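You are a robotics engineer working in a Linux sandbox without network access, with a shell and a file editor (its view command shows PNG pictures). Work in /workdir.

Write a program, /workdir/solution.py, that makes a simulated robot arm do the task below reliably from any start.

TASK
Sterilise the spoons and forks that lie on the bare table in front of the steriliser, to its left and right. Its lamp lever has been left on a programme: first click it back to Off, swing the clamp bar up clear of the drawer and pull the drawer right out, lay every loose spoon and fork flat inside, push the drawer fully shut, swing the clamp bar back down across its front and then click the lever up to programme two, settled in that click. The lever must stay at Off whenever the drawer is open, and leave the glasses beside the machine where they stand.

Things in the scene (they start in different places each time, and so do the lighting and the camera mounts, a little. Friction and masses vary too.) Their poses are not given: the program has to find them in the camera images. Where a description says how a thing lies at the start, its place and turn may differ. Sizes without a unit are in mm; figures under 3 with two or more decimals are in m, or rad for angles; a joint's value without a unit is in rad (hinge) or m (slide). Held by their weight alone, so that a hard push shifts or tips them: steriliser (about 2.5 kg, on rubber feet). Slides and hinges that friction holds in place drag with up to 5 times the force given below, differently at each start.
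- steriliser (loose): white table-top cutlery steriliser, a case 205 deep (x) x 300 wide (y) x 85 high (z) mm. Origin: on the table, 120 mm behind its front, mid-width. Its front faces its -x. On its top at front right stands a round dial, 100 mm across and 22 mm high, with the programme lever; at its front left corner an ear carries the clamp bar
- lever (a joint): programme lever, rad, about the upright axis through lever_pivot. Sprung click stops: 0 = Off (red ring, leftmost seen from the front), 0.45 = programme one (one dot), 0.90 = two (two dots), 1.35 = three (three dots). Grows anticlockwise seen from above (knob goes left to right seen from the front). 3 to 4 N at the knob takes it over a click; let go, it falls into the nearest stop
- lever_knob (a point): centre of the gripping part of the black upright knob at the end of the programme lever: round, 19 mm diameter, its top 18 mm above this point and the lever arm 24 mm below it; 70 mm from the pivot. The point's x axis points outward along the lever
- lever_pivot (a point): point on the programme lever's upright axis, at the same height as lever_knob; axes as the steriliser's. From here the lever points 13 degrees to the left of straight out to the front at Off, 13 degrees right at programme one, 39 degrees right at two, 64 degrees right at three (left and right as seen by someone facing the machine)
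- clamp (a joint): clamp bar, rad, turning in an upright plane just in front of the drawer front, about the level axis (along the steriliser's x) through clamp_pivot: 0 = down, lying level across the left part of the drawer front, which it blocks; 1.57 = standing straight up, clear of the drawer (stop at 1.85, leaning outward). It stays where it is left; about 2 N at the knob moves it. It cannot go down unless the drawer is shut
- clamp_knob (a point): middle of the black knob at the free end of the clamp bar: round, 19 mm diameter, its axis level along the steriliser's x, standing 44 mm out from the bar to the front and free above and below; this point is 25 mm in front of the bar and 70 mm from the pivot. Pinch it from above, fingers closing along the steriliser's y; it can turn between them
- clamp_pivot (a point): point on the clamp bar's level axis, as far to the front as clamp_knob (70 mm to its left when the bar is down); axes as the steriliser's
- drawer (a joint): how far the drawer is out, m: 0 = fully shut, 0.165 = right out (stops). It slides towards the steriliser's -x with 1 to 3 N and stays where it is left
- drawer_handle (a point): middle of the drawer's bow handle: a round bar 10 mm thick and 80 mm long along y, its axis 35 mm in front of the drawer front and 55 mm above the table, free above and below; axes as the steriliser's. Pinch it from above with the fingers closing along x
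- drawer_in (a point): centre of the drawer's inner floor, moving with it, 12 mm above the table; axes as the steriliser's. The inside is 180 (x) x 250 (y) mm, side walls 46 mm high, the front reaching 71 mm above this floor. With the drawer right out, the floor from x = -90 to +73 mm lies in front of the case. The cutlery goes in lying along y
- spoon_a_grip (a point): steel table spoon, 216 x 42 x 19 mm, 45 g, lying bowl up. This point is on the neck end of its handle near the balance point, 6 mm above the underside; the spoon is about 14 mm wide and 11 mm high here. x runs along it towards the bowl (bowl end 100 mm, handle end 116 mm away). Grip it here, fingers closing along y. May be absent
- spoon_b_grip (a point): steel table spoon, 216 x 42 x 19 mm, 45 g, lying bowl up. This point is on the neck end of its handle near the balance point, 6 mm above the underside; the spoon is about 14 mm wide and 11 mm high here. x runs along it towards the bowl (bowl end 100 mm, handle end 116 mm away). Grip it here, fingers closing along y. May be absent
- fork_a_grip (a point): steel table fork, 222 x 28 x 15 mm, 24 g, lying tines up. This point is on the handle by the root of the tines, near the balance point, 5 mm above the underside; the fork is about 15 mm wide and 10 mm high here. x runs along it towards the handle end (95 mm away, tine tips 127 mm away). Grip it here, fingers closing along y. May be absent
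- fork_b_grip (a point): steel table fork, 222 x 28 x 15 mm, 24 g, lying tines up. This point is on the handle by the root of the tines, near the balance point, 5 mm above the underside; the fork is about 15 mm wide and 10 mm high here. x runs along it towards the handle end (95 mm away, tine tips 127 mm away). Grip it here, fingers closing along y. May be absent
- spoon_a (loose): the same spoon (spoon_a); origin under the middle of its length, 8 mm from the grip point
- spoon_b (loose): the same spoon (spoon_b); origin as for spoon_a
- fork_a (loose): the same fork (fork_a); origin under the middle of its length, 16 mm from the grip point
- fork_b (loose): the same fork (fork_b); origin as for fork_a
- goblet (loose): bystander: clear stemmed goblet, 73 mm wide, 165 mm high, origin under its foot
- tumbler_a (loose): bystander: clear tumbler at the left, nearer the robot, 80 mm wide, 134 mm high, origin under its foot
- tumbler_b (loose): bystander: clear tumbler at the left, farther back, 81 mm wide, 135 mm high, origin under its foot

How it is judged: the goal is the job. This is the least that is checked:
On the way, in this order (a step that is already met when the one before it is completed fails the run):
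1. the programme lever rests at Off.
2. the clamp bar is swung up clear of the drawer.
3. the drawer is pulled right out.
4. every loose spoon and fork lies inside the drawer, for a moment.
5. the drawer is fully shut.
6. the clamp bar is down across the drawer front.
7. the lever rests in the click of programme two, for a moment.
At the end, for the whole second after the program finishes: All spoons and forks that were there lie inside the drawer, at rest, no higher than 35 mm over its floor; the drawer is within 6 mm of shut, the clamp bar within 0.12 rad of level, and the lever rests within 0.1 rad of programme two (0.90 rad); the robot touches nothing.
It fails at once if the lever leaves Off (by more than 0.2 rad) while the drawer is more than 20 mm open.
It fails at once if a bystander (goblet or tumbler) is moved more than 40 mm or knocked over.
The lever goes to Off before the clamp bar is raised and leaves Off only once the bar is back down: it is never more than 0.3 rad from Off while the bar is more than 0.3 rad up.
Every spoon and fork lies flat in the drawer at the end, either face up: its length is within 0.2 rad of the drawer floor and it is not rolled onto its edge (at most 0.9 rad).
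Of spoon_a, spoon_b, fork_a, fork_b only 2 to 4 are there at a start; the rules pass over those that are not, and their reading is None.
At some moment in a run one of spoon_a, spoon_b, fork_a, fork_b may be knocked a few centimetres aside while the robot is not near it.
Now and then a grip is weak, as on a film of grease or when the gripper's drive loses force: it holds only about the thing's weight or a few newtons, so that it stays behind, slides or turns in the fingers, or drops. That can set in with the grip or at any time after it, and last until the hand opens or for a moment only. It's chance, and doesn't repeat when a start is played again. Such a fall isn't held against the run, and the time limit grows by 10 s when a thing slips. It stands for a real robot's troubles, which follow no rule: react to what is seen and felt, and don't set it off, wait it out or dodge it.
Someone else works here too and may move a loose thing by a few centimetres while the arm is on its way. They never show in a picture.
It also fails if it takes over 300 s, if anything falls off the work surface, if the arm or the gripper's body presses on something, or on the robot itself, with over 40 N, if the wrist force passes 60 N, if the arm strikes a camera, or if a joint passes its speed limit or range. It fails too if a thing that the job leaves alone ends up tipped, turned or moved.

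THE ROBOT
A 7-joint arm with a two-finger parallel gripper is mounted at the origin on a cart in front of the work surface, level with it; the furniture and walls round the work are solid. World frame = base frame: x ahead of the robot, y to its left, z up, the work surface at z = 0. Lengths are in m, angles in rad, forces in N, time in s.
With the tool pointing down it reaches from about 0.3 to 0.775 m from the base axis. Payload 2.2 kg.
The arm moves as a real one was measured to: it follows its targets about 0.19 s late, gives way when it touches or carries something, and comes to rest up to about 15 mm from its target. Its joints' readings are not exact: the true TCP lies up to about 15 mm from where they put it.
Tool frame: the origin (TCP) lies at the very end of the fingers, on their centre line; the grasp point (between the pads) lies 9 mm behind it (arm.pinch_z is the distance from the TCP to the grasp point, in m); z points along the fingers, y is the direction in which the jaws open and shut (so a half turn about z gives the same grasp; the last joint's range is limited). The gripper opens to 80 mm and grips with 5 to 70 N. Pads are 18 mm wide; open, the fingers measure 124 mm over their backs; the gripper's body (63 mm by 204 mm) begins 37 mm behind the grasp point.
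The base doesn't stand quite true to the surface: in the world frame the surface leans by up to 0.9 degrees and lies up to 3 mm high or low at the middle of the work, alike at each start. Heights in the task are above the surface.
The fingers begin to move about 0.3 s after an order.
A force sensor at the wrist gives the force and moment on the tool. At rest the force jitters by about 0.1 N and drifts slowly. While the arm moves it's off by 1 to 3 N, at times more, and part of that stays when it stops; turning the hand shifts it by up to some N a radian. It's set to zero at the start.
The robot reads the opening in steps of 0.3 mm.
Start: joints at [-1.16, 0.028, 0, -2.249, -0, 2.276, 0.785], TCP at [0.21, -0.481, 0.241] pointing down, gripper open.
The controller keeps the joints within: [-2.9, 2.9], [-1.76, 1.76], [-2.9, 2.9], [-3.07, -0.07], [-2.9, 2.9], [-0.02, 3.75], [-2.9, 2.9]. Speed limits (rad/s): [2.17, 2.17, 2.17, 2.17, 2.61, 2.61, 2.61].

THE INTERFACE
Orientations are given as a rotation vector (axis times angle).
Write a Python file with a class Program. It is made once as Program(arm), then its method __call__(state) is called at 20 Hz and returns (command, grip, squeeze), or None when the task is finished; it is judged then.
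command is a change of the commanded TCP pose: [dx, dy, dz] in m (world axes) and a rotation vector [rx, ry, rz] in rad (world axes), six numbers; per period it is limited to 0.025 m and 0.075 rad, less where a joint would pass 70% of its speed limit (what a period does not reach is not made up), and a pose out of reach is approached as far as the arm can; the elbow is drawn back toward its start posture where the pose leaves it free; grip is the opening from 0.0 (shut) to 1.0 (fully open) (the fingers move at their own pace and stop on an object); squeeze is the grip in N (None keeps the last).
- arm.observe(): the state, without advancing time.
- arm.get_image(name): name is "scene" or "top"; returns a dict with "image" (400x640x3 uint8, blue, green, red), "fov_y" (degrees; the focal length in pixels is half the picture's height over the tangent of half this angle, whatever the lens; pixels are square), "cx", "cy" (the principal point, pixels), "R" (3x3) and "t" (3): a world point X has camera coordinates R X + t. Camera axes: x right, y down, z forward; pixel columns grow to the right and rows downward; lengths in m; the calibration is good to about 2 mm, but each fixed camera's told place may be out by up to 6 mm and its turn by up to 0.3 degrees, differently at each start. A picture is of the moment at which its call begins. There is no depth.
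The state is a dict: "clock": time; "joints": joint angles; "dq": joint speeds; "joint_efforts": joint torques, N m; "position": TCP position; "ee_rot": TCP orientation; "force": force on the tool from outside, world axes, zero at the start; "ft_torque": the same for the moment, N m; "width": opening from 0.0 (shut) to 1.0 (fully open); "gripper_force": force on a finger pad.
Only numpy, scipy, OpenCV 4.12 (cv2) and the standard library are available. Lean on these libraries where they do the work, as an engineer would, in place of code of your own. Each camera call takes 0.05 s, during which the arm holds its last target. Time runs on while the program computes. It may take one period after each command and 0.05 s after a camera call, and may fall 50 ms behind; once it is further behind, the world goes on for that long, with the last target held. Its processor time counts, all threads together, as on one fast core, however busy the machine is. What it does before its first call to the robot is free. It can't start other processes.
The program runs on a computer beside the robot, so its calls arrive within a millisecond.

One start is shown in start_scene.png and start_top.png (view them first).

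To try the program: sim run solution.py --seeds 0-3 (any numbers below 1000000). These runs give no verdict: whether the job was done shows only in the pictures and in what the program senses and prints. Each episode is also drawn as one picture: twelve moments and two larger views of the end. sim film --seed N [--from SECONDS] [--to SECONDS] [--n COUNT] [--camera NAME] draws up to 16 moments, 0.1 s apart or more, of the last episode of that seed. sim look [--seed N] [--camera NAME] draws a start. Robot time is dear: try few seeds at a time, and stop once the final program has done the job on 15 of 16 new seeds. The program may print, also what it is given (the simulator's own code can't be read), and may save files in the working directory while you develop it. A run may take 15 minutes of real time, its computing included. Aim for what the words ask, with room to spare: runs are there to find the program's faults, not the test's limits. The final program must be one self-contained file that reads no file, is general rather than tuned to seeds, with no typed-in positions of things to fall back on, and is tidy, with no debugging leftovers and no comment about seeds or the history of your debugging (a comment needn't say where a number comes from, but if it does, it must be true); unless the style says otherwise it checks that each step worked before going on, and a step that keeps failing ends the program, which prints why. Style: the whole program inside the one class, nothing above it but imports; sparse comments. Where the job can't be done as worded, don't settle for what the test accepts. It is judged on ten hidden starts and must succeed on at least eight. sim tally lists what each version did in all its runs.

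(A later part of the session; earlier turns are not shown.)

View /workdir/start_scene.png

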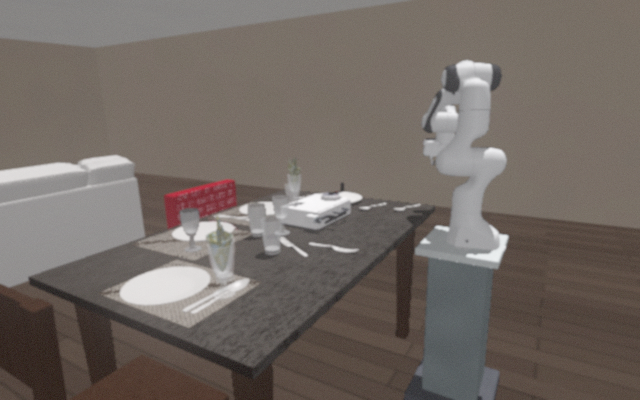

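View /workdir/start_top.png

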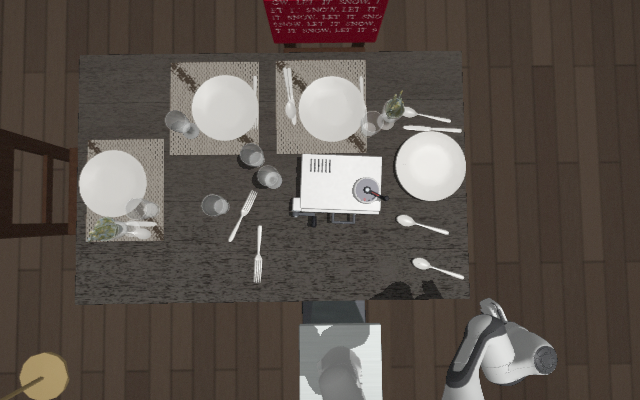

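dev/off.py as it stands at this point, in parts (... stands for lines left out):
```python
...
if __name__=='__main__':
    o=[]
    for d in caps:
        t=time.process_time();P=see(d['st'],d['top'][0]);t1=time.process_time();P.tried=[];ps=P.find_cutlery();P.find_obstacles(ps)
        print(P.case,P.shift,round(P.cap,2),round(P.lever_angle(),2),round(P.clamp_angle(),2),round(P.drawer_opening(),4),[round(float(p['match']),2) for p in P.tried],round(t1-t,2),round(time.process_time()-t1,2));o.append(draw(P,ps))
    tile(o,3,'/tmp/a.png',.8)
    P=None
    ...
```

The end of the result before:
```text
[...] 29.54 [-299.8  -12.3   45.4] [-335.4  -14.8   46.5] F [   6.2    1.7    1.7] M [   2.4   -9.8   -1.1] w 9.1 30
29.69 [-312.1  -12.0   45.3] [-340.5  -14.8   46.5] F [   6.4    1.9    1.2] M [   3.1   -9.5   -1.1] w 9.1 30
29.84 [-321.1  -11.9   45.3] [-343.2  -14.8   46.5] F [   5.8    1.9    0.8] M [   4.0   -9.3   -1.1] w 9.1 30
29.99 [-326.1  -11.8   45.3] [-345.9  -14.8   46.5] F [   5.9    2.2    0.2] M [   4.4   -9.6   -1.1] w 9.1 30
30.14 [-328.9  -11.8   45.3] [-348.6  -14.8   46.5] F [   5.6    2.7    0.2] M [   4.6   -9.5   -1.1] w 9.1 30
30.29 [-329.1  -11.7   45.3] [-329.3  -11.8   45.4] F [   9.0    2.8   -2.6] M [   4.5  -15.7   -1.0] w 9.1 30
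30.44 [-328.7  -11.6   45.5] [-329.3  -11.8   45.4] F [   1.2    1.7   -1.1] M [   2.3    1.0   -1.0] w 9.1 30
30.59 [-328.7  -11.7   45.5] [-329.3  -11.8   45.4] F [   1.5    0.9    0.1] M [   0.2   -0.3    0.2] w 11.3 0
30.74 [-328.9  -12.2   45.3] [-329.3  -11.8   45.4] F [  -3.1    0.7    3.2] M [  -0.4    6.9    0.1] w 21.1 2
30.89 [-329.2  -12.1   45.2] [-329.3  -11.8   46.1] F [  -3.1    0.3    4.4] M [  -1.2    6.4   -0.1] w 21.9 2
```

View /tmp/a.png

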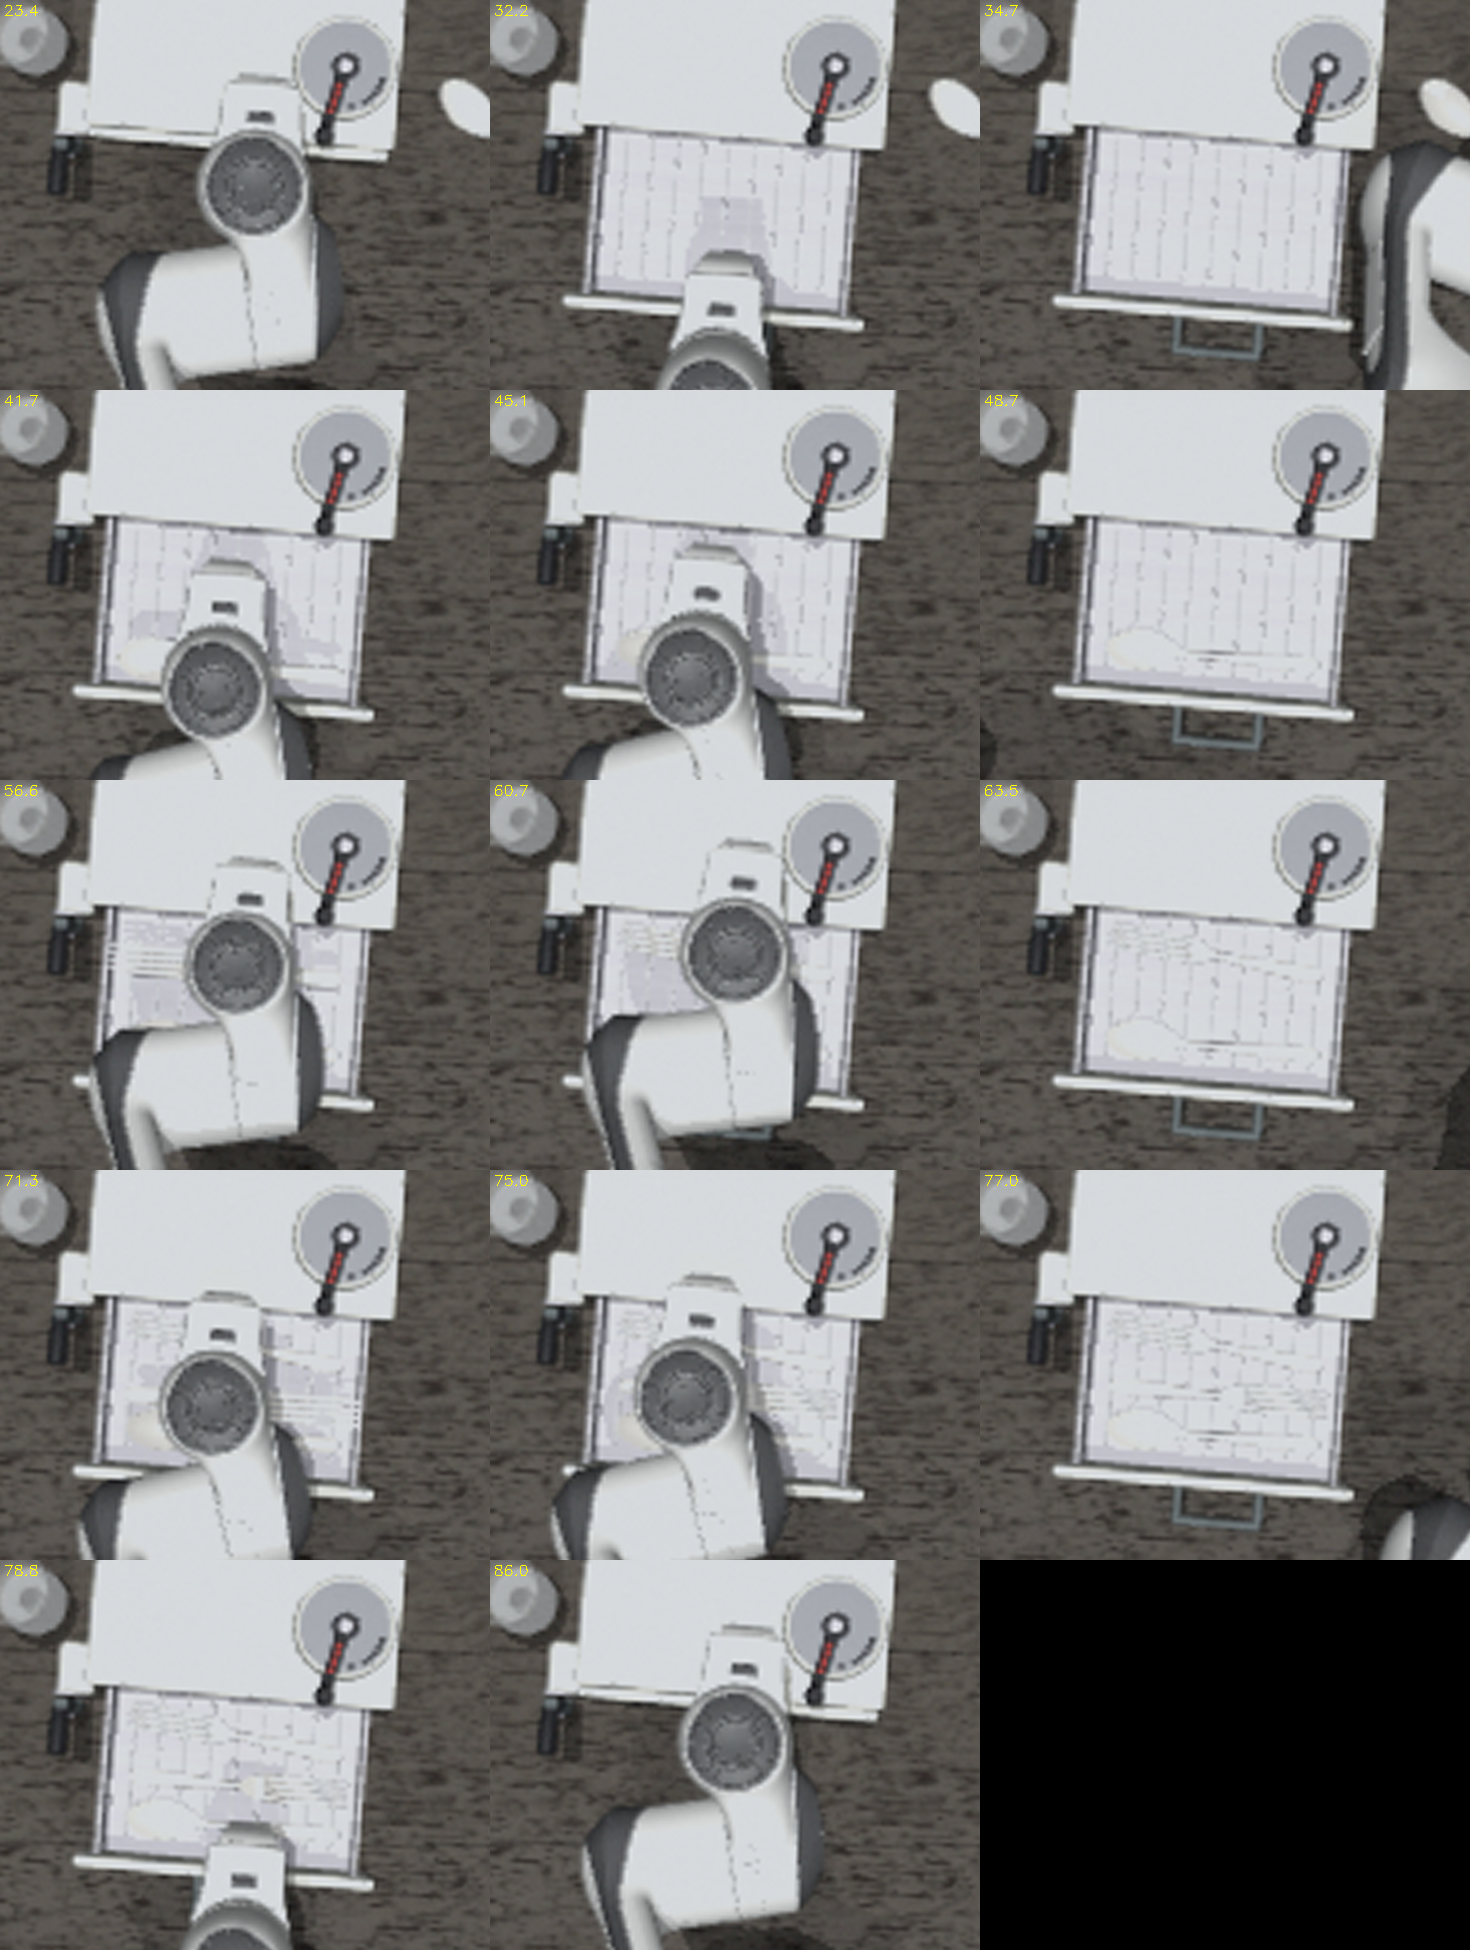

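```bash
cd /workdir; cat > dev/dr.py <<'E'
import sys; sys.path[:0]=['/workdir/dev','/workdir']
from off import *
log,pics=pickle.load(open('data/run_%s.pkl'%sys.argv[1],'rb'));o=[]
for t in sys.argv[2:]:
    p=min(pics,key=lambda p:abs(p[0]-float(t)));P=see(p[1],p[2])
    g=P.on_case(P.mesh(np.arange(-.09,-.35,-.0008),np.arange(.19,-.19,-.0008),.02))
    ch=[P.sample(g,P.colour[...,k]) for k in range(3)];a=np.stack(ch,-1);m=np.median(a[60:220,100:380],(0,1));print(m)
    c=(ch[0]-ch[1])/(P.sample(g)+10);c=np.clip(128-(c-np.median(c[60:220,100:380]))*3000,0,255)
    o.append(np.vstack([np.clip((a-m)*6+150,0,255),np.stack([c]*3,-1)]).astype(np.uint8))
tile(o,4,'/tmp/a.png')
E
python3 dev/dr.py 702_82 34.7 48.7 63.5 77
```

View /tmp/a.png

View /workdir/pics/film_15_4.png

```text
[220.0572 214.549  213.0922]
[219.9449 214.2869 213.    ]
[219.0595 214.1711 212.4879]
[217.756  213.6641 211.6322]
```

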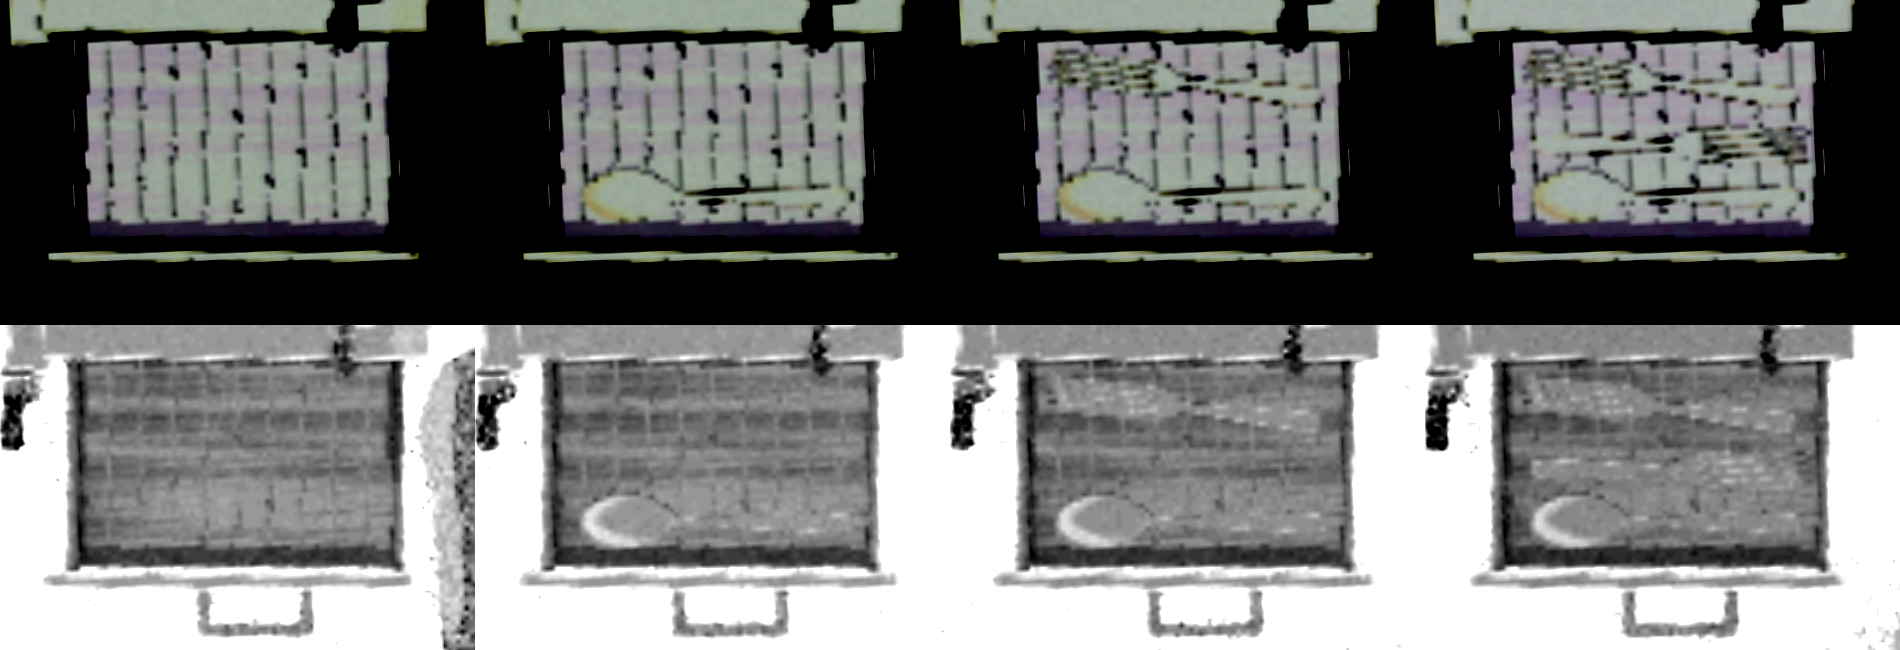

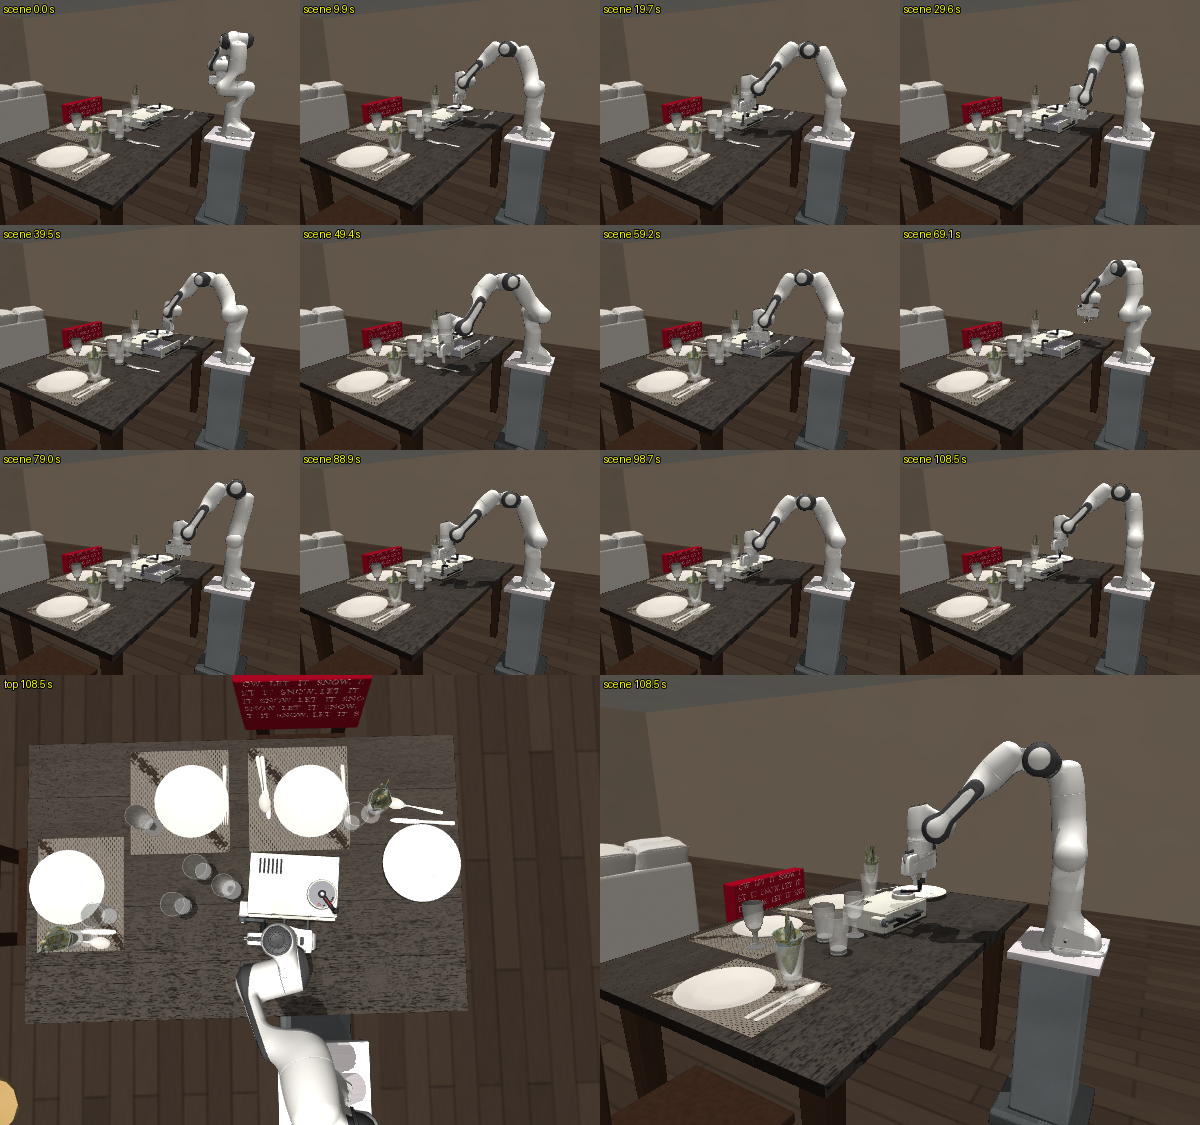

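```bash
cd /workdir; cp solution.py dev/v2.py; python3 - <<'E'
s=open('solution.py').read()
def cut(s,a,b,new):
    i=s.index(a); j=s.index(b,i); return s[:i]+new+s[j:]
def rep(s,a,b):
    assert a in s,a
    return s.replace(a,b)
s=rep(s,"    SAFE_Z =","    PINCH = 0.011  # the hand leans about a point this far behind its fingertips\n    SAFE_Z =")
s=rep(s,"HANDLE = np.array([-0.167,","HANDLE = np.array([-0.1665,")
s=rep(s,"    STROKE = 0.165\n","    STROKE = 0.165\n    WALL, WALL_TOP = 0.125, 0.058\n")
s=rep(s,"LANES = (-0.246, -0.161)","LANES = (-0.245, -0.163)")
s=rep(s,"self.yaw = self.hand_yaw()","self.yaw, self.lean = self.turn.as_euler(\"xyz\")[2], 0.0")
s=cut(s,"    def hand_yaw","    def frames","")
s=cut(s,"    def job(self)","    @staticmethod\n    def over",'''    def job(self):
        self.look()
        pieces = self.find_cutlery()
        self.find_glasses(pieces)
        self.find_plates()
        lever, clamp = self.lever_angle(), self.clamp_angle()
        self.say(f"steriliser at {self.case.round(3)}, lever at {lever:.2f}, {len(pieces)} pieces")
        yield from self.feel_height()
        yield from self.set_lever(lever, 0.0, self.over(self.clamp_point(0.0), 0.15))
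        yield from self.set_clamp(clamp if clamp > 0.4 else 0.0, self.CLAMP_UP)
        yield from self.set_drawer(self.STROKE)
        yield from self.load(len(pieces))
        yield from self.set_drawer(0.0)
        yield from self.set_clamp(self.clamp_angle(), 0.0)
        yield from self.set_lever(0.0, self.PROGRAMME_TWO, (-0.2, 0.02, self.SAFE_Z))
        self.say("done")

''')
s=rep(s,'''                yield from self.follow(lambda s: self.lever_point(angle + way * s), abs(goal - angle) * self.CRANK,
                                       speed=0.05, twist=way)''','''                yield from self.follow(lambda s: self.lever_point(angle + way * s), abs(goal - angle) * self.CRANK, 0.05, twist=way)''')
s=cut(s,"    def clamp_point","    def press_clamp",'''    def clamp_point(self, angle):
        return self.CLAMP_PIVOT + (0, -self.CRANK * np.cos(angle), self.CRANK * np.sin(angle) - self.PINCH)

    def set_clamp(self, angle, goal):
        """Pushing a stiff bar would slide the whole machine, so the hand turns with it, stroke by stroke."""
        for _ in range(4):
            self.opening = 0.054
            lean, end = self.plan_stroke(angle, goal)
            yield from self.hover(self.over(self.clamp_point(angle), 0.15 if angle < 0.5 else 0.165), 0.0, lean)
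            for _ in range(4):
                held = yield from self.pinch(self.clamp_point(angle), 0.019, 60)
                if held:
                    angle, held = yield from self.swing(angle, end)
                last = not held or end == goal
                yield from self.let_go(0.04 if last else 0.054)
                if last:
                    break
                lean, end = self.plan_stroke(angle, goal)
                yield from self.glide([(self.on_case(self.clamp_point(angle)), self.yaw, lean, 0.1)])
            if goal == 0 and angle < 0.25 and (yield from self.press_clamp()):
                return
            yield from self.rise(0.15)
            yield from self.hover(self.over(self.HANDLE, 0.15), np.pi / 2)
            angle = max(self.clamp_angle(), 0.0)
            self.say(f"clamp bar at {angle:.2f} case {self.case.round(4)}")
            if goal > 0 and angle > 1.48:
                return
        raise self.Failure("the clamp bar does not go where it should")

    def swing(self, start, end):
        """Turn the gripped bar, giving way to any net force. Returns its angle and whether it is still held."""
        offset, give = self.tcp() - self.on_case(self.clamp_point(start)), np.zeros(3)
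        lean, grip = self.lean, self.gap()
        ticks = np.arange(-3, abs(end - start) / 0.42 / self.DT + 9)
        angles = start + np.sign(end - start) * np.clip(ticks * self.DT * 0.42, 0, abs(end - start) + 0.04)
        fs = []
        for angle in uniform_filter1d(angles, 7, mode="nearest"):
            give = np.clip(give + 0.003 * self.DT * (self.force() - self.rest), -0.012, 0.012)
            fs.append(self.force() - self.rest)
            yield self.aim(self.on_case(self.clamp_point(angle)) + offset + give, lean=lean + angle - start)
            if abs(self.gap() - grip) > 0.004:
                break
        _, y, z = self.in_case(self.tcp() - offset) + (0, 0, self.PINCH) - self.CLAMP_PIVOT
        self.say(f"swing {start:.2f} {end:.2f} -> {np.arctan2(z, -y):.2f} r {np.hypot(y, z):.4f} F {np.min(fs, 0).round(1)} {np.max(fs, 0).round(1)} give {give.round(4)}")
        return np.arctan2(z, -y), abs(self.gap() - grip) <= 0.004

''')
s=rep(s,'''        if self.tcp()[2] > top + 0.01:
            return False
        yield from self.rise(top + 0.035)
        yield from self.close(20)
        spot = self.on_case(self.over(self.clamp_point(0.0), top - 0.012))
        touched = not (yield from self.descend(spot, 0.035, 0.025, guard=11))
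''','''        spot = self.on_case(self.over(self.clamp_point(0.0), top - 0.012))
        yield from self.glide([(self.over(self.aimed(), top + 0.015), self.yaw, self.lean, 0.1),
                               (self.over(spot, top + 0.028), self.yaw, 0.0, 0.1)])
        yield from self.close(20)
        touched = not (yield from self.descend(spot, 0.03, 0.025, guard=11))
''')
s=cut(s,"    def set_drawer","    # ------------------------------------------------------------------ planning",'''    def set_drawer(self, goal):
        nudge = 0.0
        for _ in range(5):
            self.opening = 0.022
            yield from self.hover(self.over(self.HANDLE - (self.drawer, 0, 0), 0.14), np.pi / 2)
            handle = self.HANDLE + (nudge - self.drawer, 0, -0.006)
            if (yield from self.pinch(handle, 0.010, 30)):
                way = np.sign(self.drawer - goal)
                yield from self.follow(lambda s: handle + (way * s, 0, 0), abs(goal - self.drawer) + 0.003, 0.09, drawer=True)
            else:
                # One finger has to find the narrow slot behind the handle: it met the front, or else the bar.
                nudge += -0.003 if (self.force() - self.rest)[:2] @ self.unit(self.case[2]) < -1 else 0.003
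            yield from self.let_go(0.018)
            yield from self.rise(0.14)
            yield from self.pause(0.3)
            self.look()
            self.drawer = self.drawer_opening()
            self.say(f"drawer {self.drawer * 1000:.0f} mm out, case {self.case.round(4)}")
            if abs(self.drawer - goal) < (0.005 if goal else 0.0035):
                return
        raise self.Failure("the drawer does not go where it should")

    def load(self, count):
        lanes, free = list(enumerate(np.linspace(*self.LANES, max(count, 2)))), []
        for _ in range(count + 6):
            self.drawer_shift = self.shift.copy()
            pieces = self.find_cutlery()
            if not pieces:
                # A second view, from the side, shows the drawer and what the arm was hiding.
                yield from self.hover((-0.2, -0.31, self.SAFE_Z), None)
                astride = self.find_astride()
                if astride:
                    yield from self.draw_in(*astride)
                    continue
                pieces = self.find_cutlery()
                if not pieces:
                    return
            self.find_glasses(pieces)
            free = free or list(lanes)
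            plan = self.plan_pick(pieces, free)
            self.say(f"{plan}")
            if (yield from self.pick(plan)) and (yield from self.place(plan)):
                free.remove(plan["lane"])
                yield from self.pause(0.2)
                self.look()
            else:
                yield from self.hover((-0.24, 0.0, 0.17), None)
        raise self.Failure("cannot get all the cutlery into the drawer")

    def pick(self, plan):
        self.opening = plan["opening"]
        spot = plan["spot"]
        yield from self.travel(np.r_[spot, 0.13], plan["yaw"])
        yield from self.pause(0.3)
        self.look()
        if not self.still_there(plan["piece"]):
            self.say("the piece has moved")
            return False
        touched = not (yield from self.descend(np.r_[spot, -0.025], 0.048, 0.025))
        self.say(f"touch {self.tcp().round(4)} shift {self.shift.round(4)}")
        yield from self.relax()
        yield from self.close(40)
        self.say(f"gap {self.gap():.4f}")
        if touched and 0.003 < self.gap() < 0.032:
            return True
        self.say("missed the piece")
        yield from self.let_go(plan["opening"])
        yield from self.rise(0.1)
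        return False

    def place(self, plan):
        """Check how the piece sits in the hand over the dark table, then lower it into its lane."""
        lane, yaw = plan["lane"][1], plan["drop_yaw"]
        yield from self.run(self.plan_carry(plan))
        yield from self.pause(0.35)
        self.look()
        if self.gap() < 0.003:
            self.say("the piece has slipped out")
            return False
        along, skew, level = self.find_held(plan)
        y = plan["head"] * along
        if not level or abs(along) > 0.065:
            self.say("the piece has turned in the fingers")
            yield from self.put_down()
            return False
        while lane > self.LANES[0] and self.drop_room(lane, y) < 0.002:
            lane -= 0.005
        self.shift, yaw = self.drawer_shift.copy(), self.case[2] + yaw - skew
        yield from self.glide([(self.on_case((self.LANES[0], y, self.CARRY_Z)), yaw, 0.0, 0.3),
                               (self.on_case((lane, y, self.CARRY_Z)), yaw, 0.0, 0.2)])
        yield from self.pause(0.2)
        if self.gap() < 0.003:
            self.say("the piece has slipped out")
            return False
        yield from self.descend(self.on_case((lane, y, self.RELEASE_Z)), 0.047, 0.05)
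        self.say(f"place {self.in_case(self.tcp()).round(4)} gap {self.gap():.4f}")
        yield from self.let_go(self.gap() + 0.014)
        yield from self.rise(0.125)
        return True

    def put_down(self):
        """Back onto the table beside the drawer, drawing it along so that a hanging piece lies down."""
        here = self.aimed()
        side = np.sign(self.in_case(here)[1])
        spot = self.on_case((self.LANES[0], side * 0.33, 0.03))
        yield from self.glide([(self.over(here, self.CARRY_Z), self.yaw, 0.0, 0.1)])
        self.squeeze = 6.0
        yield from self.glide([(spot, self.yaw, 0.0, 0.06)])
        yield from self.descend(self.over(spot, -0.015), 0.05, 0.025)
        yield from self.let_go(0.05)
        yield from self.rise(0.1)

    def draw_in(self, x, side, overhang):
        """Grip a piece that lies across a side wall of the drawer and draw it inside."""
        self.say(f"a piece lies across the drawer's wall {x} {side} {overhang}")
        y = side * (self.WALL - 0.02)
        if self.drop_room(x, y, 0.047) < 0:
            raise self.Failure("a piece lies across the drawer's wall, out of the gripper's reach")
        self.opening = float(np.clip(2 * (x - self.FRONT + self.drawer - 0.039), 0.026, 0.05))
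        yield from self.hover((x, y, 0.14), np.pi / 2)
        yield from self.descend(self.on_case((x, y, 0.045)), 0.047, 0.04)
        yield from self.close(15)
        if self.gap() > 0.003:
            inside = (np.clip(x, *self.LANES), y - side * (overhang + 0.016))
            yield from self.glide([(self.on_case((x, y, 0.052)), self.yaw, 0.0, 0.05),
                                   (self.on_case((*inside, 0.052)), self.yaw, 0.0, 0.05)])
            yield from self.descend(self.on_case((*inside, self.RELEASE_Z)), 0.02, 0.04)
        yield from self.let_go(self.gap() + 0.014)
        yield from self.rise(0.14)
        yield from self.pause(0.2)
        self.look()

''')
s=rep(s,'''    def plan_pick(''','''    def plan_stroke(self, angle, goal):
        """The lean to grip the clamp knob with, and the angle that one turn of the hand takes it to."""
        def fits(a, lean):
            points = self.posed((*self.on_case(self.clamp_point(a)), self.case[2], lean), self.hand(0.054))
            return lean >= -min(0.55, 0.21 + 0.5 * a) and (lean <= 0.2 or self.glass_gap(points).min() > 0.01)

        leans = sorted(np.linspace(-0.55, 0.5, 22), key=abs)
        starts = [lean for lean in leans if fits(angle, lean)]
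        for end in np.linspace(goal, angle, 33):
            turn = end - angle
            for lean in sorted(starts, key=lambda lean: abs(lean + turn / 2)):
                if lean + turn <= 0.5 and fits(end, lean + turn):
                    return lean, end

    def plan_pick(''')
s=rep(s,'''self.clearance(self.hand_points(spot, 0.0, piece["angle"], opening), others)''','''self.clearance(self.posed((*spot, 0.0, piece["angle"], 0.0), self.hand(opening)), others)''')
s=cut(s,"        # Heads alternate","    def plate_gap",'''        # Heads should alternate from lane to lane; of the ways to do that, turn the wrist least.
        azimuth = np.arctan2(plan["spot"][1], plan["spot"][0])
        ways = []
        for lane, half_turns, drop in itertools.product(lanes, range(-2, 3), (1, -1)):
            yaw = piece["angle"] + half_turns * np.pi
            head = drop * (-1) ** abs(half_turns)
            if -1.85 < yaw - azimuth < 3.4:
                cost = abs(self.case[2] + drop * np.pi / 2 - yaw) + 0.5 * abs(yaw - self.yaw) + 10 * (head != (-1) ** lane[0])
                cost += 1000 * max(0.006 - self.drop_room(lane[1], head * plan["along"]), 0)
                ways.append((cost, dict(lane=lane, yaw=yaw, drop_yaw=drop * np.pi / 2, head=head)))
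        return dict(plan, **min(ways, key=lambda way: way[0])[1])

    def drop_room(self, x, y, z=RELEASE_Z):
        """Room between the gripper's body and the dial, lever and clamp bar, with the fingers in the drawer."""
        points = self.posed((x, y, z, np.pi / 2, 0.0), self.hand(0.0))
        points = points[points[:, 2] > z + 0.04]
        dial = np.maximum(np.hypot(*(points[:, :2] - self.LEVER_PIVOT[:2]).T) - 0.05, points[:, 2] - 0.118)
        knob = np.maximum(np.hypot(*(points[:, :2] - self.lever_point(0.0)[:2]).T) - 0.011, points[:, 2] - 0.158)
        clamp = np.maximum(0.152 - points[:, 1], -0.19 - points[:, 0])
        return min(dial.min(), knob.min(), clamp.min())

    def plan_carry(self, plan):
        """The lowest clear path to a spot beside the drawer, where the wrist leans back to show the piece."""
        here, yaw, drop_yaw = self.aimed(), self.yaw, self.case[2] + plan["drop_yaw"]
        piece, lean = plan["piece"], 0.33 * np.sign(plan["drop_yaw"])
        outline = [(x, y, 0) for x in np.linspace(-0.11, 0.11, 9) for y in (-0.012, 0.012)]
        outline = self.placed((*piece["centre"], piece["angle"]), outline)
        shape = np.r_[self.relative((*plan["spot"], yaw), outline), self.hand(0.01)]

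        # A piece that lies under the rim of a plate is drawn out from under it first.
        if self.plate_gap(outline).min() < 0.002:
            ways_out = [np.r_[0.015 * self.unit(a), 0.001] for a in np.arange(0, 6.2, 0.4)]
            here = here + max(ways_out, key=lambda way: self.plate_gap(outline + way).min())

        side, options = np.sign(self.in_case(here)[1]), []
        for z, early in ((self.CARRY_Z, True), (self.CARRY_Z, False), (self.SAFE_Z, True)):
            gate = self.on_case((self.LANES[0], side * 0.29, z))
            path = self.trajectory([(here, yaw, 0.0, 0.05), (self.over(here, 0.04), yaw, 0.0, 0.1), (self.over(here, z), yaw, 0.0, 0.18),
                                    (gate, drop_yaw if early else yaw, lean * early, 0.25),
                                    (self.over(gate, self.CARRY_Z), drop_yaw, lean, 0.2)])
            swept = np.concatenate([self.posed(pose, shape) for pose in path[::2] if pose[2] > 0.1])
            options.append((min(self.clearance(swept), 0.013) - 0.001 * len(options), path))
            if options[-1][0] > 0.0105:
                break
        self.say(f"carry {[round(o[0], 4) for o in options]}")
        return max(options, key=lambda option: option[0])[1]

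''')
s=cut(s,"    def hand_points","        gaps.append(np.maximum(self.plate_gap",'''    def hand(self, opening):
        """Points on the fingers, the gripper's body and the wrist, from the fingertips up."""
        body = [(x, y, 0.046) for x in (-0.03, 0, 0.03) for y in np.linspace(-0.102, 0.102, 13)]
        ends = [(x, y, 0.11) for x in (-0.03, 0.03) for y in (-0.102, 0.102)]
        fingers = [(x, s * (opening / 2 + back), h) for x in (-0.009, 0.009) for s in (1, -1)
                   for back, h in ((0, 0), (0.012, 0), (0.023, 0.03))]
        wrist = [(*(0.046 * self.unit(a)), 0.11) for a in np.linspace(0, 2 * np.pi, 12, endpoint=False)]
        return np.array(body + ends + fingers + wrist)

    def posed(self, pose, points):
        """Points of the hand, for a pose (x, y, z, yaw, lean)."""
        pinch = np.array([0, 0, self.PINCH])
        return Rotation.from_euler("xz", (-pose[4], pose[3])).apply(points - pinch) + pinch + pose[:3]

    def glass_gap(self, points):
        apart = [np.hypot(*(points[:, :2] - glass).T) - 0.042 for glass in self.glasses]
        return np.maximum(np.min(apart or [1.0], 0), points[:, 2] - 0.167)

    def clearance(self, points, pieces=()):
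        """Least distance from the points to the glasses, the plates, the steriliser and the given pieces."""
        gaps = [self.glass_gap(points)]
''')
s=rep(s,"(self.FRONT, 0.135, 0.058)","(self.FRONT, 0.135, self.WALL_TOP)")
s=rep(s,"((-0.125, -0.145, -1), (0.005, -0.045, 0.157))]","((-0.095, -0.145, -1), (0.005, -0.045, 0.12)),\n                 ((-0.125, -0.091, -1), (-0.1, -0.067, 0.157))]")
s=rep(s,'''        return self.state["position"] - self.shift
''','''        """Where the fingertips are, or would be if the hand swung upright about its pinch point."""
        return self.state["position"] - self.shift - self.tip(Rotation.from_rotvec(self.state["ee_rot"]))

    def tip(self, turn):
        return self.PINCH * (turn.as_matrix()[:, 2] + (0, 0, 1))
''')
s=cut(s,"    def load_on_hand","    def gap","")
s=rep(s,'''    def aim(self, point, yaw=None):
        """One period's order for a hand that points down, kept small enough to be carried out in full."""
        self.yaw = self.yaw if yaw is None else yaw
        turn = Rotation.from_euler("xz", (np.pi, self.yaw))
        order = np.r_[point + self.shift + self.trim - self.target, (turn * self.turn.inv()).as_rotvec()]
''','''    def aim(self, point, yaw=None, lean=None):
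        """One period's order, kept small enough to be carried out in full."""
        self.yaw = self.yaw if yaw is None else yaw
        self.lean = self.lean if lean is None else lean
        turn = Rotation.from_euler("xz", (np.pi - self.lean, self.yaw))
        order = np.r_[point + self.tip(turn) + self.shift + self.trim - self.target, (turn * self.turn.inv()).as_rotvec()]
''')
s=rep(s,"return self.target - self.shift - self.trim","return self.target - self.tip(self.turn) - self.shift - self.trim")
s=cut(s,"    def trajectory","    def descend",'''    def trajectory(self, legs):
        """Poses (x, y, z, yaw, lean), one per period, along legs (point, yaw, lean, speed), with rounded corners."""
        poses, times = [np.r_[self.aimed(), self.yaw, self.lean]], [0.0]
        for point, yaw, lean, speed in legs:
            poses.append(np.r_[point, yaw, lean])
            change = poses[-1] - poses[-2]
            swing = np.arctan2(poses[-1][1], poses[-1][0]) - np.arctan2(poses[-2][1], poses[-2][0])
            times.append(times[-1] + max(np.linalg.norm(change[:3]) / speed, np.hypot(change[3] / 1.4, change[4] / 0.7),
                                         abs(change[3] - swing) / 1.45))
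        ticks = np.arange(-2, times[-1] / self.DT + 4) * self.DT
        path = np.column_stack([np.interp(ticks, times, column) for column in np.transpose(poses)])
        return uniform_filter1d(path, 7, axis=0, mode="nearest")

    def run(self, path):
        for pose in path:
            yield self.aim(pose[:3], *pose[3:])
            for _ in range(10):
                if self.behind:
                    yield self.aim(pose[:3], *pose[3:])

    def glide(self, legs):
        yield from self.run(self.trajectory(legs))

    def rise(self, z):
        """Straight up, slowly at first because the arm strays sideways with speed."""
        here = self.aimed()
        if here[2] < z - 0.002:
            yield from self.glide([(self.over(here, min(z, here[2] + 0.04)), self.yaw, self.lean, 0.1),
                                   (self.over(here, z), self.yaw, self.lean, 0.2)])

    def travel(self, goal, yaw, lean=0.0):
        """Go to a point, over the top of everything unless it is close by."""
        self.trim[:] = 0
        here, legs = self.aimed(), []
        if np.linalg.norm(here[:2] - goal[:2]) > 0.03:
            legs = [(self.over(here, max(here[2], self.SAFE_Z - 0.01)), self.yaw, self.lean, 0.22),
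                    (self.over(goal, self.SAFE_Z), yaw, lean, 0.33)]
        yield from self.glide(legs + [(goal, yaw, lean, 0.2)])

    def hover(self, local, yaw, lean=0.0):
        """Stop over a point of the steriliser, having had a fresh look at it from there."""
        for _ in range(3):
            goal = self.on_case(local)
            heading = np.clip(self.yaw, -1.6, 2.0) if yaw is None else self.case[2] + yaw
            fresh = self.state["clock"] - self.seen_at < 1.0
            if fresh and np.linalg.norm(self.aimed() - goal) < 0.018 and abs(heading - self.yaw) < 0.04 and abs(lean - self.lean) < 0.01:
                return
            yield from self.travel(goal, heading, lean)
            yield from self.pause(0.3)
            self.look()

''')
s=rep(s,"yield from self.hover(viewpoint, 0.0)","yield from self.hover(viewpoint, 0.0, lean)").replace("def set_lever(self, angle, goal, viewpoint):","def set_lever(self, angle, goal, viewpoint, lean=0.0):")
s=rep(s,"self.over(self.clamp_point(0.0), 0.15))\n        yield from self.set_clamp","self.over(self.clamp_point(0.0), 0.15), self.plan_stroke(0.0, self.CLAMP_UP)[0])\n        yield from self.set_clamp")
s=cut(s,"    def follow","    def relax",'''    def follow(self, path, length, speed, twist=0.0, drawer=False):
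        """Drive a gripped part along path(s), pulling only along the tangent, until the hand has really got there."""
        def tangent(s):
            return (self.on_case(path(s + 0.001)) - self.on_case(path(s - 0.001))) / 0.002

        offset, yaw, grip = self.tcp() - self.on_case(path(0.0)), self.yaw, self.gap()
        done, sent, drags, sink = 0.0, 0.004, [], 0.0
        for tick in itertools.count():
            done += (self.tcp() - offset - self.on_case(path(done))) @ tangent(done)
            left, force = length - done, self.force() - self.rest
            drag = -force @ tangent(done)
            if done > 0.003 and left > 0.012:
                drags.append(drag)
            at_stop = drawer and drags and left < 0.009 and drag > np.median(drags[-12:]) + 2.5
            if left < 0.001 or at_stop or drag > 18 or sent > length + 0.06 or abs(self.gap() - grip) > 0.005:
                break
            if drawer:
                # Leaning on a stiff drawer adds to the grip of the machine's feet, up to what would tip it.
                press = np.clip(3 * (drag - 5.5), 0, 1.0 / (-0.1 - path(done)[0]))
                sink = np.clip(sink + 0.004 * self.DT * (press - force[2]), -0.005, 0.015)
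            pace = min(0.02 + 0.008 * tick, np.clip(2.2 * (left - 0.008), 0.018, speed))
            sent += pace * self.DT
            ahead = done + np.clip(sent - done, 0, 0.2 * pace)
            point = self.on_case(path(ahead)) + offset + tangent(ahead) * (sent - ahead) - (0, 0, sink)
            yield self.aim(point, yaw + twist * ahead)
        self.say(f"follow left {left:.4f} drag {np.round(np.percentile(drags or [0], (10, 50, 90)), 1)} {drag:.1f} gap {self.gap():.4f} sink {sink:.4f}")

''')
s=rep(s,'''        if not (yield from self.descend(point, 0.034, 0.06, guard=8)):
            self.say("pinch blocked")
            return False
''','''        if not (yield from self.descend(point, 0.036, 0.06, guard=4)):
            self.say(f"pinch blocked {(self.in_case(self.tcp()) - self.in_case(point)).round(4)} f {(self.force() - self.rest).round(1)}")
            if self.tcp()[2] > point[2] + 0.004:
                return False
''')
s=rep(s,'''        centre = (self.frames()[5] @ self.CAP)[:3] - (0, 0, self.shift[2])
        ring = np.c_[self.unit(np.linspace(0, 2 * np.pi, 48, endpoint=False)).T, np.zeros(48)]
''','''        frame = self.frames()[5]
        centre = (frame @ self.CAP)[:3] - (0, 0, self.shift[2])
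        ring = self.unit(np.linspace(0, 2 * np.pi, 48, endpoint=False)).T @ frame[:3, [0, 2]].T
''')
s=rep(s,"self.clamp_point(a) + (0.003, 0, 0.012)","self.clamp_point(a) + (0.003, 0, self.PINCH)")
s=cut(s,"    def find_obstacles","    def covers",'''    def wood(self):
        grid = self.table
        return np.median(self.sample(grid[(abs(grid[..., 0] - 0.45) < 0.2) & (abs(grid[..., 1]) < 0.5)]))

    def find_glasses(self, pieces):
        """Glasses show as grey discs, their thick bottoms. One that is out of sight is remembered."""
        grid, view, wood = self.table, self.sample(self.table), self.wood()
        view[~self.visible(grid)] = 0
        solid = cv2.erode(view, cv2.getStructuringElement(cv2.MORPH_ELLIPSE, (11, 11)))
        wide = cv2.morphologyEx(view, cv2.MORPH_OPEN, np.ones((23, 23), np.uint8))
        mask = (solid > 1.3 * wood) & (wide < 1.5 * wood) & (self.in_case(grid)[..., 1] > 0.18) & (grid[..., 0] > 0.3)
        centres = cv2.connectedComponentsWithStats(mask.astype(np.uint8))[3][1:]
        spots = [grid[0, 0, :2] + self.CELL * centre[::-1] for centre in centres]
        spots = [spot for spot in spots if not any(self.covers(piece, spot, 0.015) for piece in pieces)]
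        self.glasses = spots + [old for old in self.glasses if all(np.linalg.norm(old - new) > 0.05 for new in spots)]

    def find_plates(self):
        """A map of the distance to the nearest wide white shape."""
        white = (self.sample(self.table + (0, 0, 0.015)) > 1.8 * self.wood()) & (abs(self.in_case(self.table)[..., 1]) > 0.16)
        white = cv2.morphologyEx(white.astype(np.uint8), cv2.MORPH_OPEN, cv2.getStructuringElement(cv2.MORPH_ELLIPSE, (25, 25)))
        inside, outside = (cv2.distanceTransform(part, cv2.DIST_L2, 5) for part in (white, 1 - white))
        self.plates = (outside - inside) * self.CELL

    def find_astride(self):
        """A bright shape across one of the drawer's dark side walls: (x, side, overhang), or None."""
        xs = np.arange(self.FRONT - self.drawer + 0.02, self.FRONT - 0.004, 0.002)
        ys = self.WALL + np.arange(0.002, 0.15, 0.002)
        for side in (1, -1):
            points = self.on_case(self.mesh(xs, side * ys, self.WALL_TOP + 0.003))
            view = self.sample(points) * self.visible(points)
            light = view > np.maximum(1.7 * self.wood(), 1.25 * np.median(view, 0))
            labels, stats = cv2.connectedComponentsWithStats(light.astype(np.uint8))[1:3]
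            for label, (left, _, width, _, area) in enumerate(stats[1:], 1):
                if left <= 4 and area >= 8:
                    return xs[(labels[:, :left + 3] == label).any(1)].mean(), side, ys[left + width - 1] - self.WALL
        return None

    def find_held(self, plan):
        """How far from its middle the held piece is gripped, how it is skewed, and whether it is about level."""
        near, model = self.template(plan["piece"]["kind"])
        heading = self.case[2] + plan["head"] * np.pi / 2
        tcp, bright = self.tcp(), self.bright.copy()

        def misfit(p):
            along, aside, skew, pitch = p
            x = near[:, 0] - along
            points = np.c_[x * np.cos(pitch), near[:, 1] + aside, tcp[2] + near[:, 2] + x * np.sin(pitch)]
            points = self.placed((*tcp[:2], heading + skew), points)
            seen = self.visible(points)
            if seen.sum() < 60:
                return 0.0
            values, wanted = self.sample(points[seen], bright), model[seen] - model[seen].mean()
            return 0.1 * pitch ** 2 - np.mean(values * wanted) / (values.std() + 0.02) / wanted.std()

        starts = [(plan["along"] + d, aside, 0, pitch) for d in np.arange(-0.05, 0.051, 0.01)
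                  for aside in (-0.004, 0, 0.004) for pitch in (-0.5, 0, 0.5)]
        start = np.array(min(starts, key=misfit))
        simplex = start + np.r_[np.zeros((1, 4)), np.diag([0.004, 0.002, 0.03, 0.1])]
        fit = minimize(misfit, start, method="Nelder-Mead", options=dict(xatol=3e-3, fatol=1e-3, initial_simplex=simplex))
        self.say(f"held {fit.x.round(4)} {fit.fun:.2f} planned {plan['along']} cap {self.cap:.2f} {self.shift.round(4)}")
        return fit.x[0], fit.x[2], fit.fun < -0.55 and abs(fit.x[3]) < 0.4

''')
open('solution.py','w').write(s)
s=open('dev/off.py').read()
s=s.replace("P.find_obstacles(ps)","P.find_glasses(ps);P.find_plates()")
s=s.replace("o.append(draw(P,ps))","o.append(draw(P,ps));print([np.round(P.plan_stroke(a,b),2) for a,b in((0,1.62),(.7,1.62),(1.62,0),(.6,0))],[round(P.drop_room(-.163,y),3) for y in(-.016,0,.016)])")
open('dev/off.py','w').write(s)
E
OPENBLAS_NUM_THREADS=1 python3 dev/off.py | head -16
```

```text
[ 0.6745 -0.0016  0.0952] [-0.0013 -0.0115  0.    ] -0.44 0.89 0.12 0.0 [0.94, 0.94, 0.95] 0.64 0.5
[array([-0.2 ,  0.66]), array([-0.45,  1.62]), array([0.5 , 0.61]), array([0.4, 0. ])] [np.float64(0.002), np.float64(0.017), np.float64(0.033)]
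[ 0.7473  0.0862 -0.1006] [-0.0065 -0.0046  0.    ] -0.47 0.51 0.08 0.001 [0.95, 0.93, 0.96, 0.95, 0.53] 0.48 0.43
[array([-0.2 ,  0.66]), array([-0.45,  1.62]), array([0.5 , 0.61]), array([0.4, 0. ])] [np.float64(0.002), np.float64(0.017), np.float64(0.033)]
[ 0.7452 -0.0473 -0.0221] [-0.0033  0.0031  0.    ] -0.44 0.88 -0.1 0.001 [0.94, 0.94, 0.96] 0.42 0.2
[array([-0.2 ,  0.66]), array([-0.45,  1.62]), array([0.5 , 0.61]), array([0.4, 0. ])] [np.float64(0.002), np.float64(0.017), np.float64(0.033)]
[ 0.6395 -0.0066  0.0101] [-0.0041 -0.0052  0.    ] -0.46 0.91 0.02 0.001 [0.95, 0.96] 0.43 0.15
[array([-0.2 ,  0.66]), array([-0.45,  1.62]), array([0.5 , 0.61]), array([0.4, 0. ])] [np.float64(0.002), np.float64(0.017), np.float64(0.033)]
[ 0.6807  0.1019 -0.0292] [-0.004  -0.0003  0.    ] -0.4 1.35 0.06 0.001 [0.93, 0.94] 0.43 0.18
[array([-0.2 ,  0.66]), array([-0.45,  1.62]), array([0.5 , 0.61]), array([0.4, 0. ])] [np.float64(0.002), np.float64(0.017), np.float64(0.033)]
[ 0.6644  0.1022 -0.0546] [-0.002  -0.0074  0.    ] -0.41 0.43 0.08 0.0 [0.93, 0.94] 0.45 0.18
[array([-0.2 ,  0.66]), array([-0.45,  1.62]), array([0.5 , 0.61]), array([0.4, 0. ])] [np.float64(0.002), np.float64(0.017), np.float64(0.033)]
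[ 0.7029  0.0823 -0.0604] [ 0.002  -0.0105  0.    ] -0.44 0.45 -0.1 0.0 [0.93, 0.96, 0.93] 0.44 0.18
[array([-0.2 ,  0.66]), array([-0.45,  1.62]), array([0.5 , 0.61]), array([0.4, 0. ])] [np.float64(0.002), np.float64(0.017), np.float64(0.033)]
[ 0.6744  0.0616 -0.09  ] [-0.0055 -0.0037  0.    ] -0.44 0.89 0.1 0.001 [0.94, 0.94, 0.96] 0.44 0.17
[array([-0.2 ,  0.66]), array([-0.45,  1.62]), array([0.5 , 0.61]), array([0.4, 0. ])] [np.float64(0.002), np.float64(0.017), np.float64(0.033)]
```

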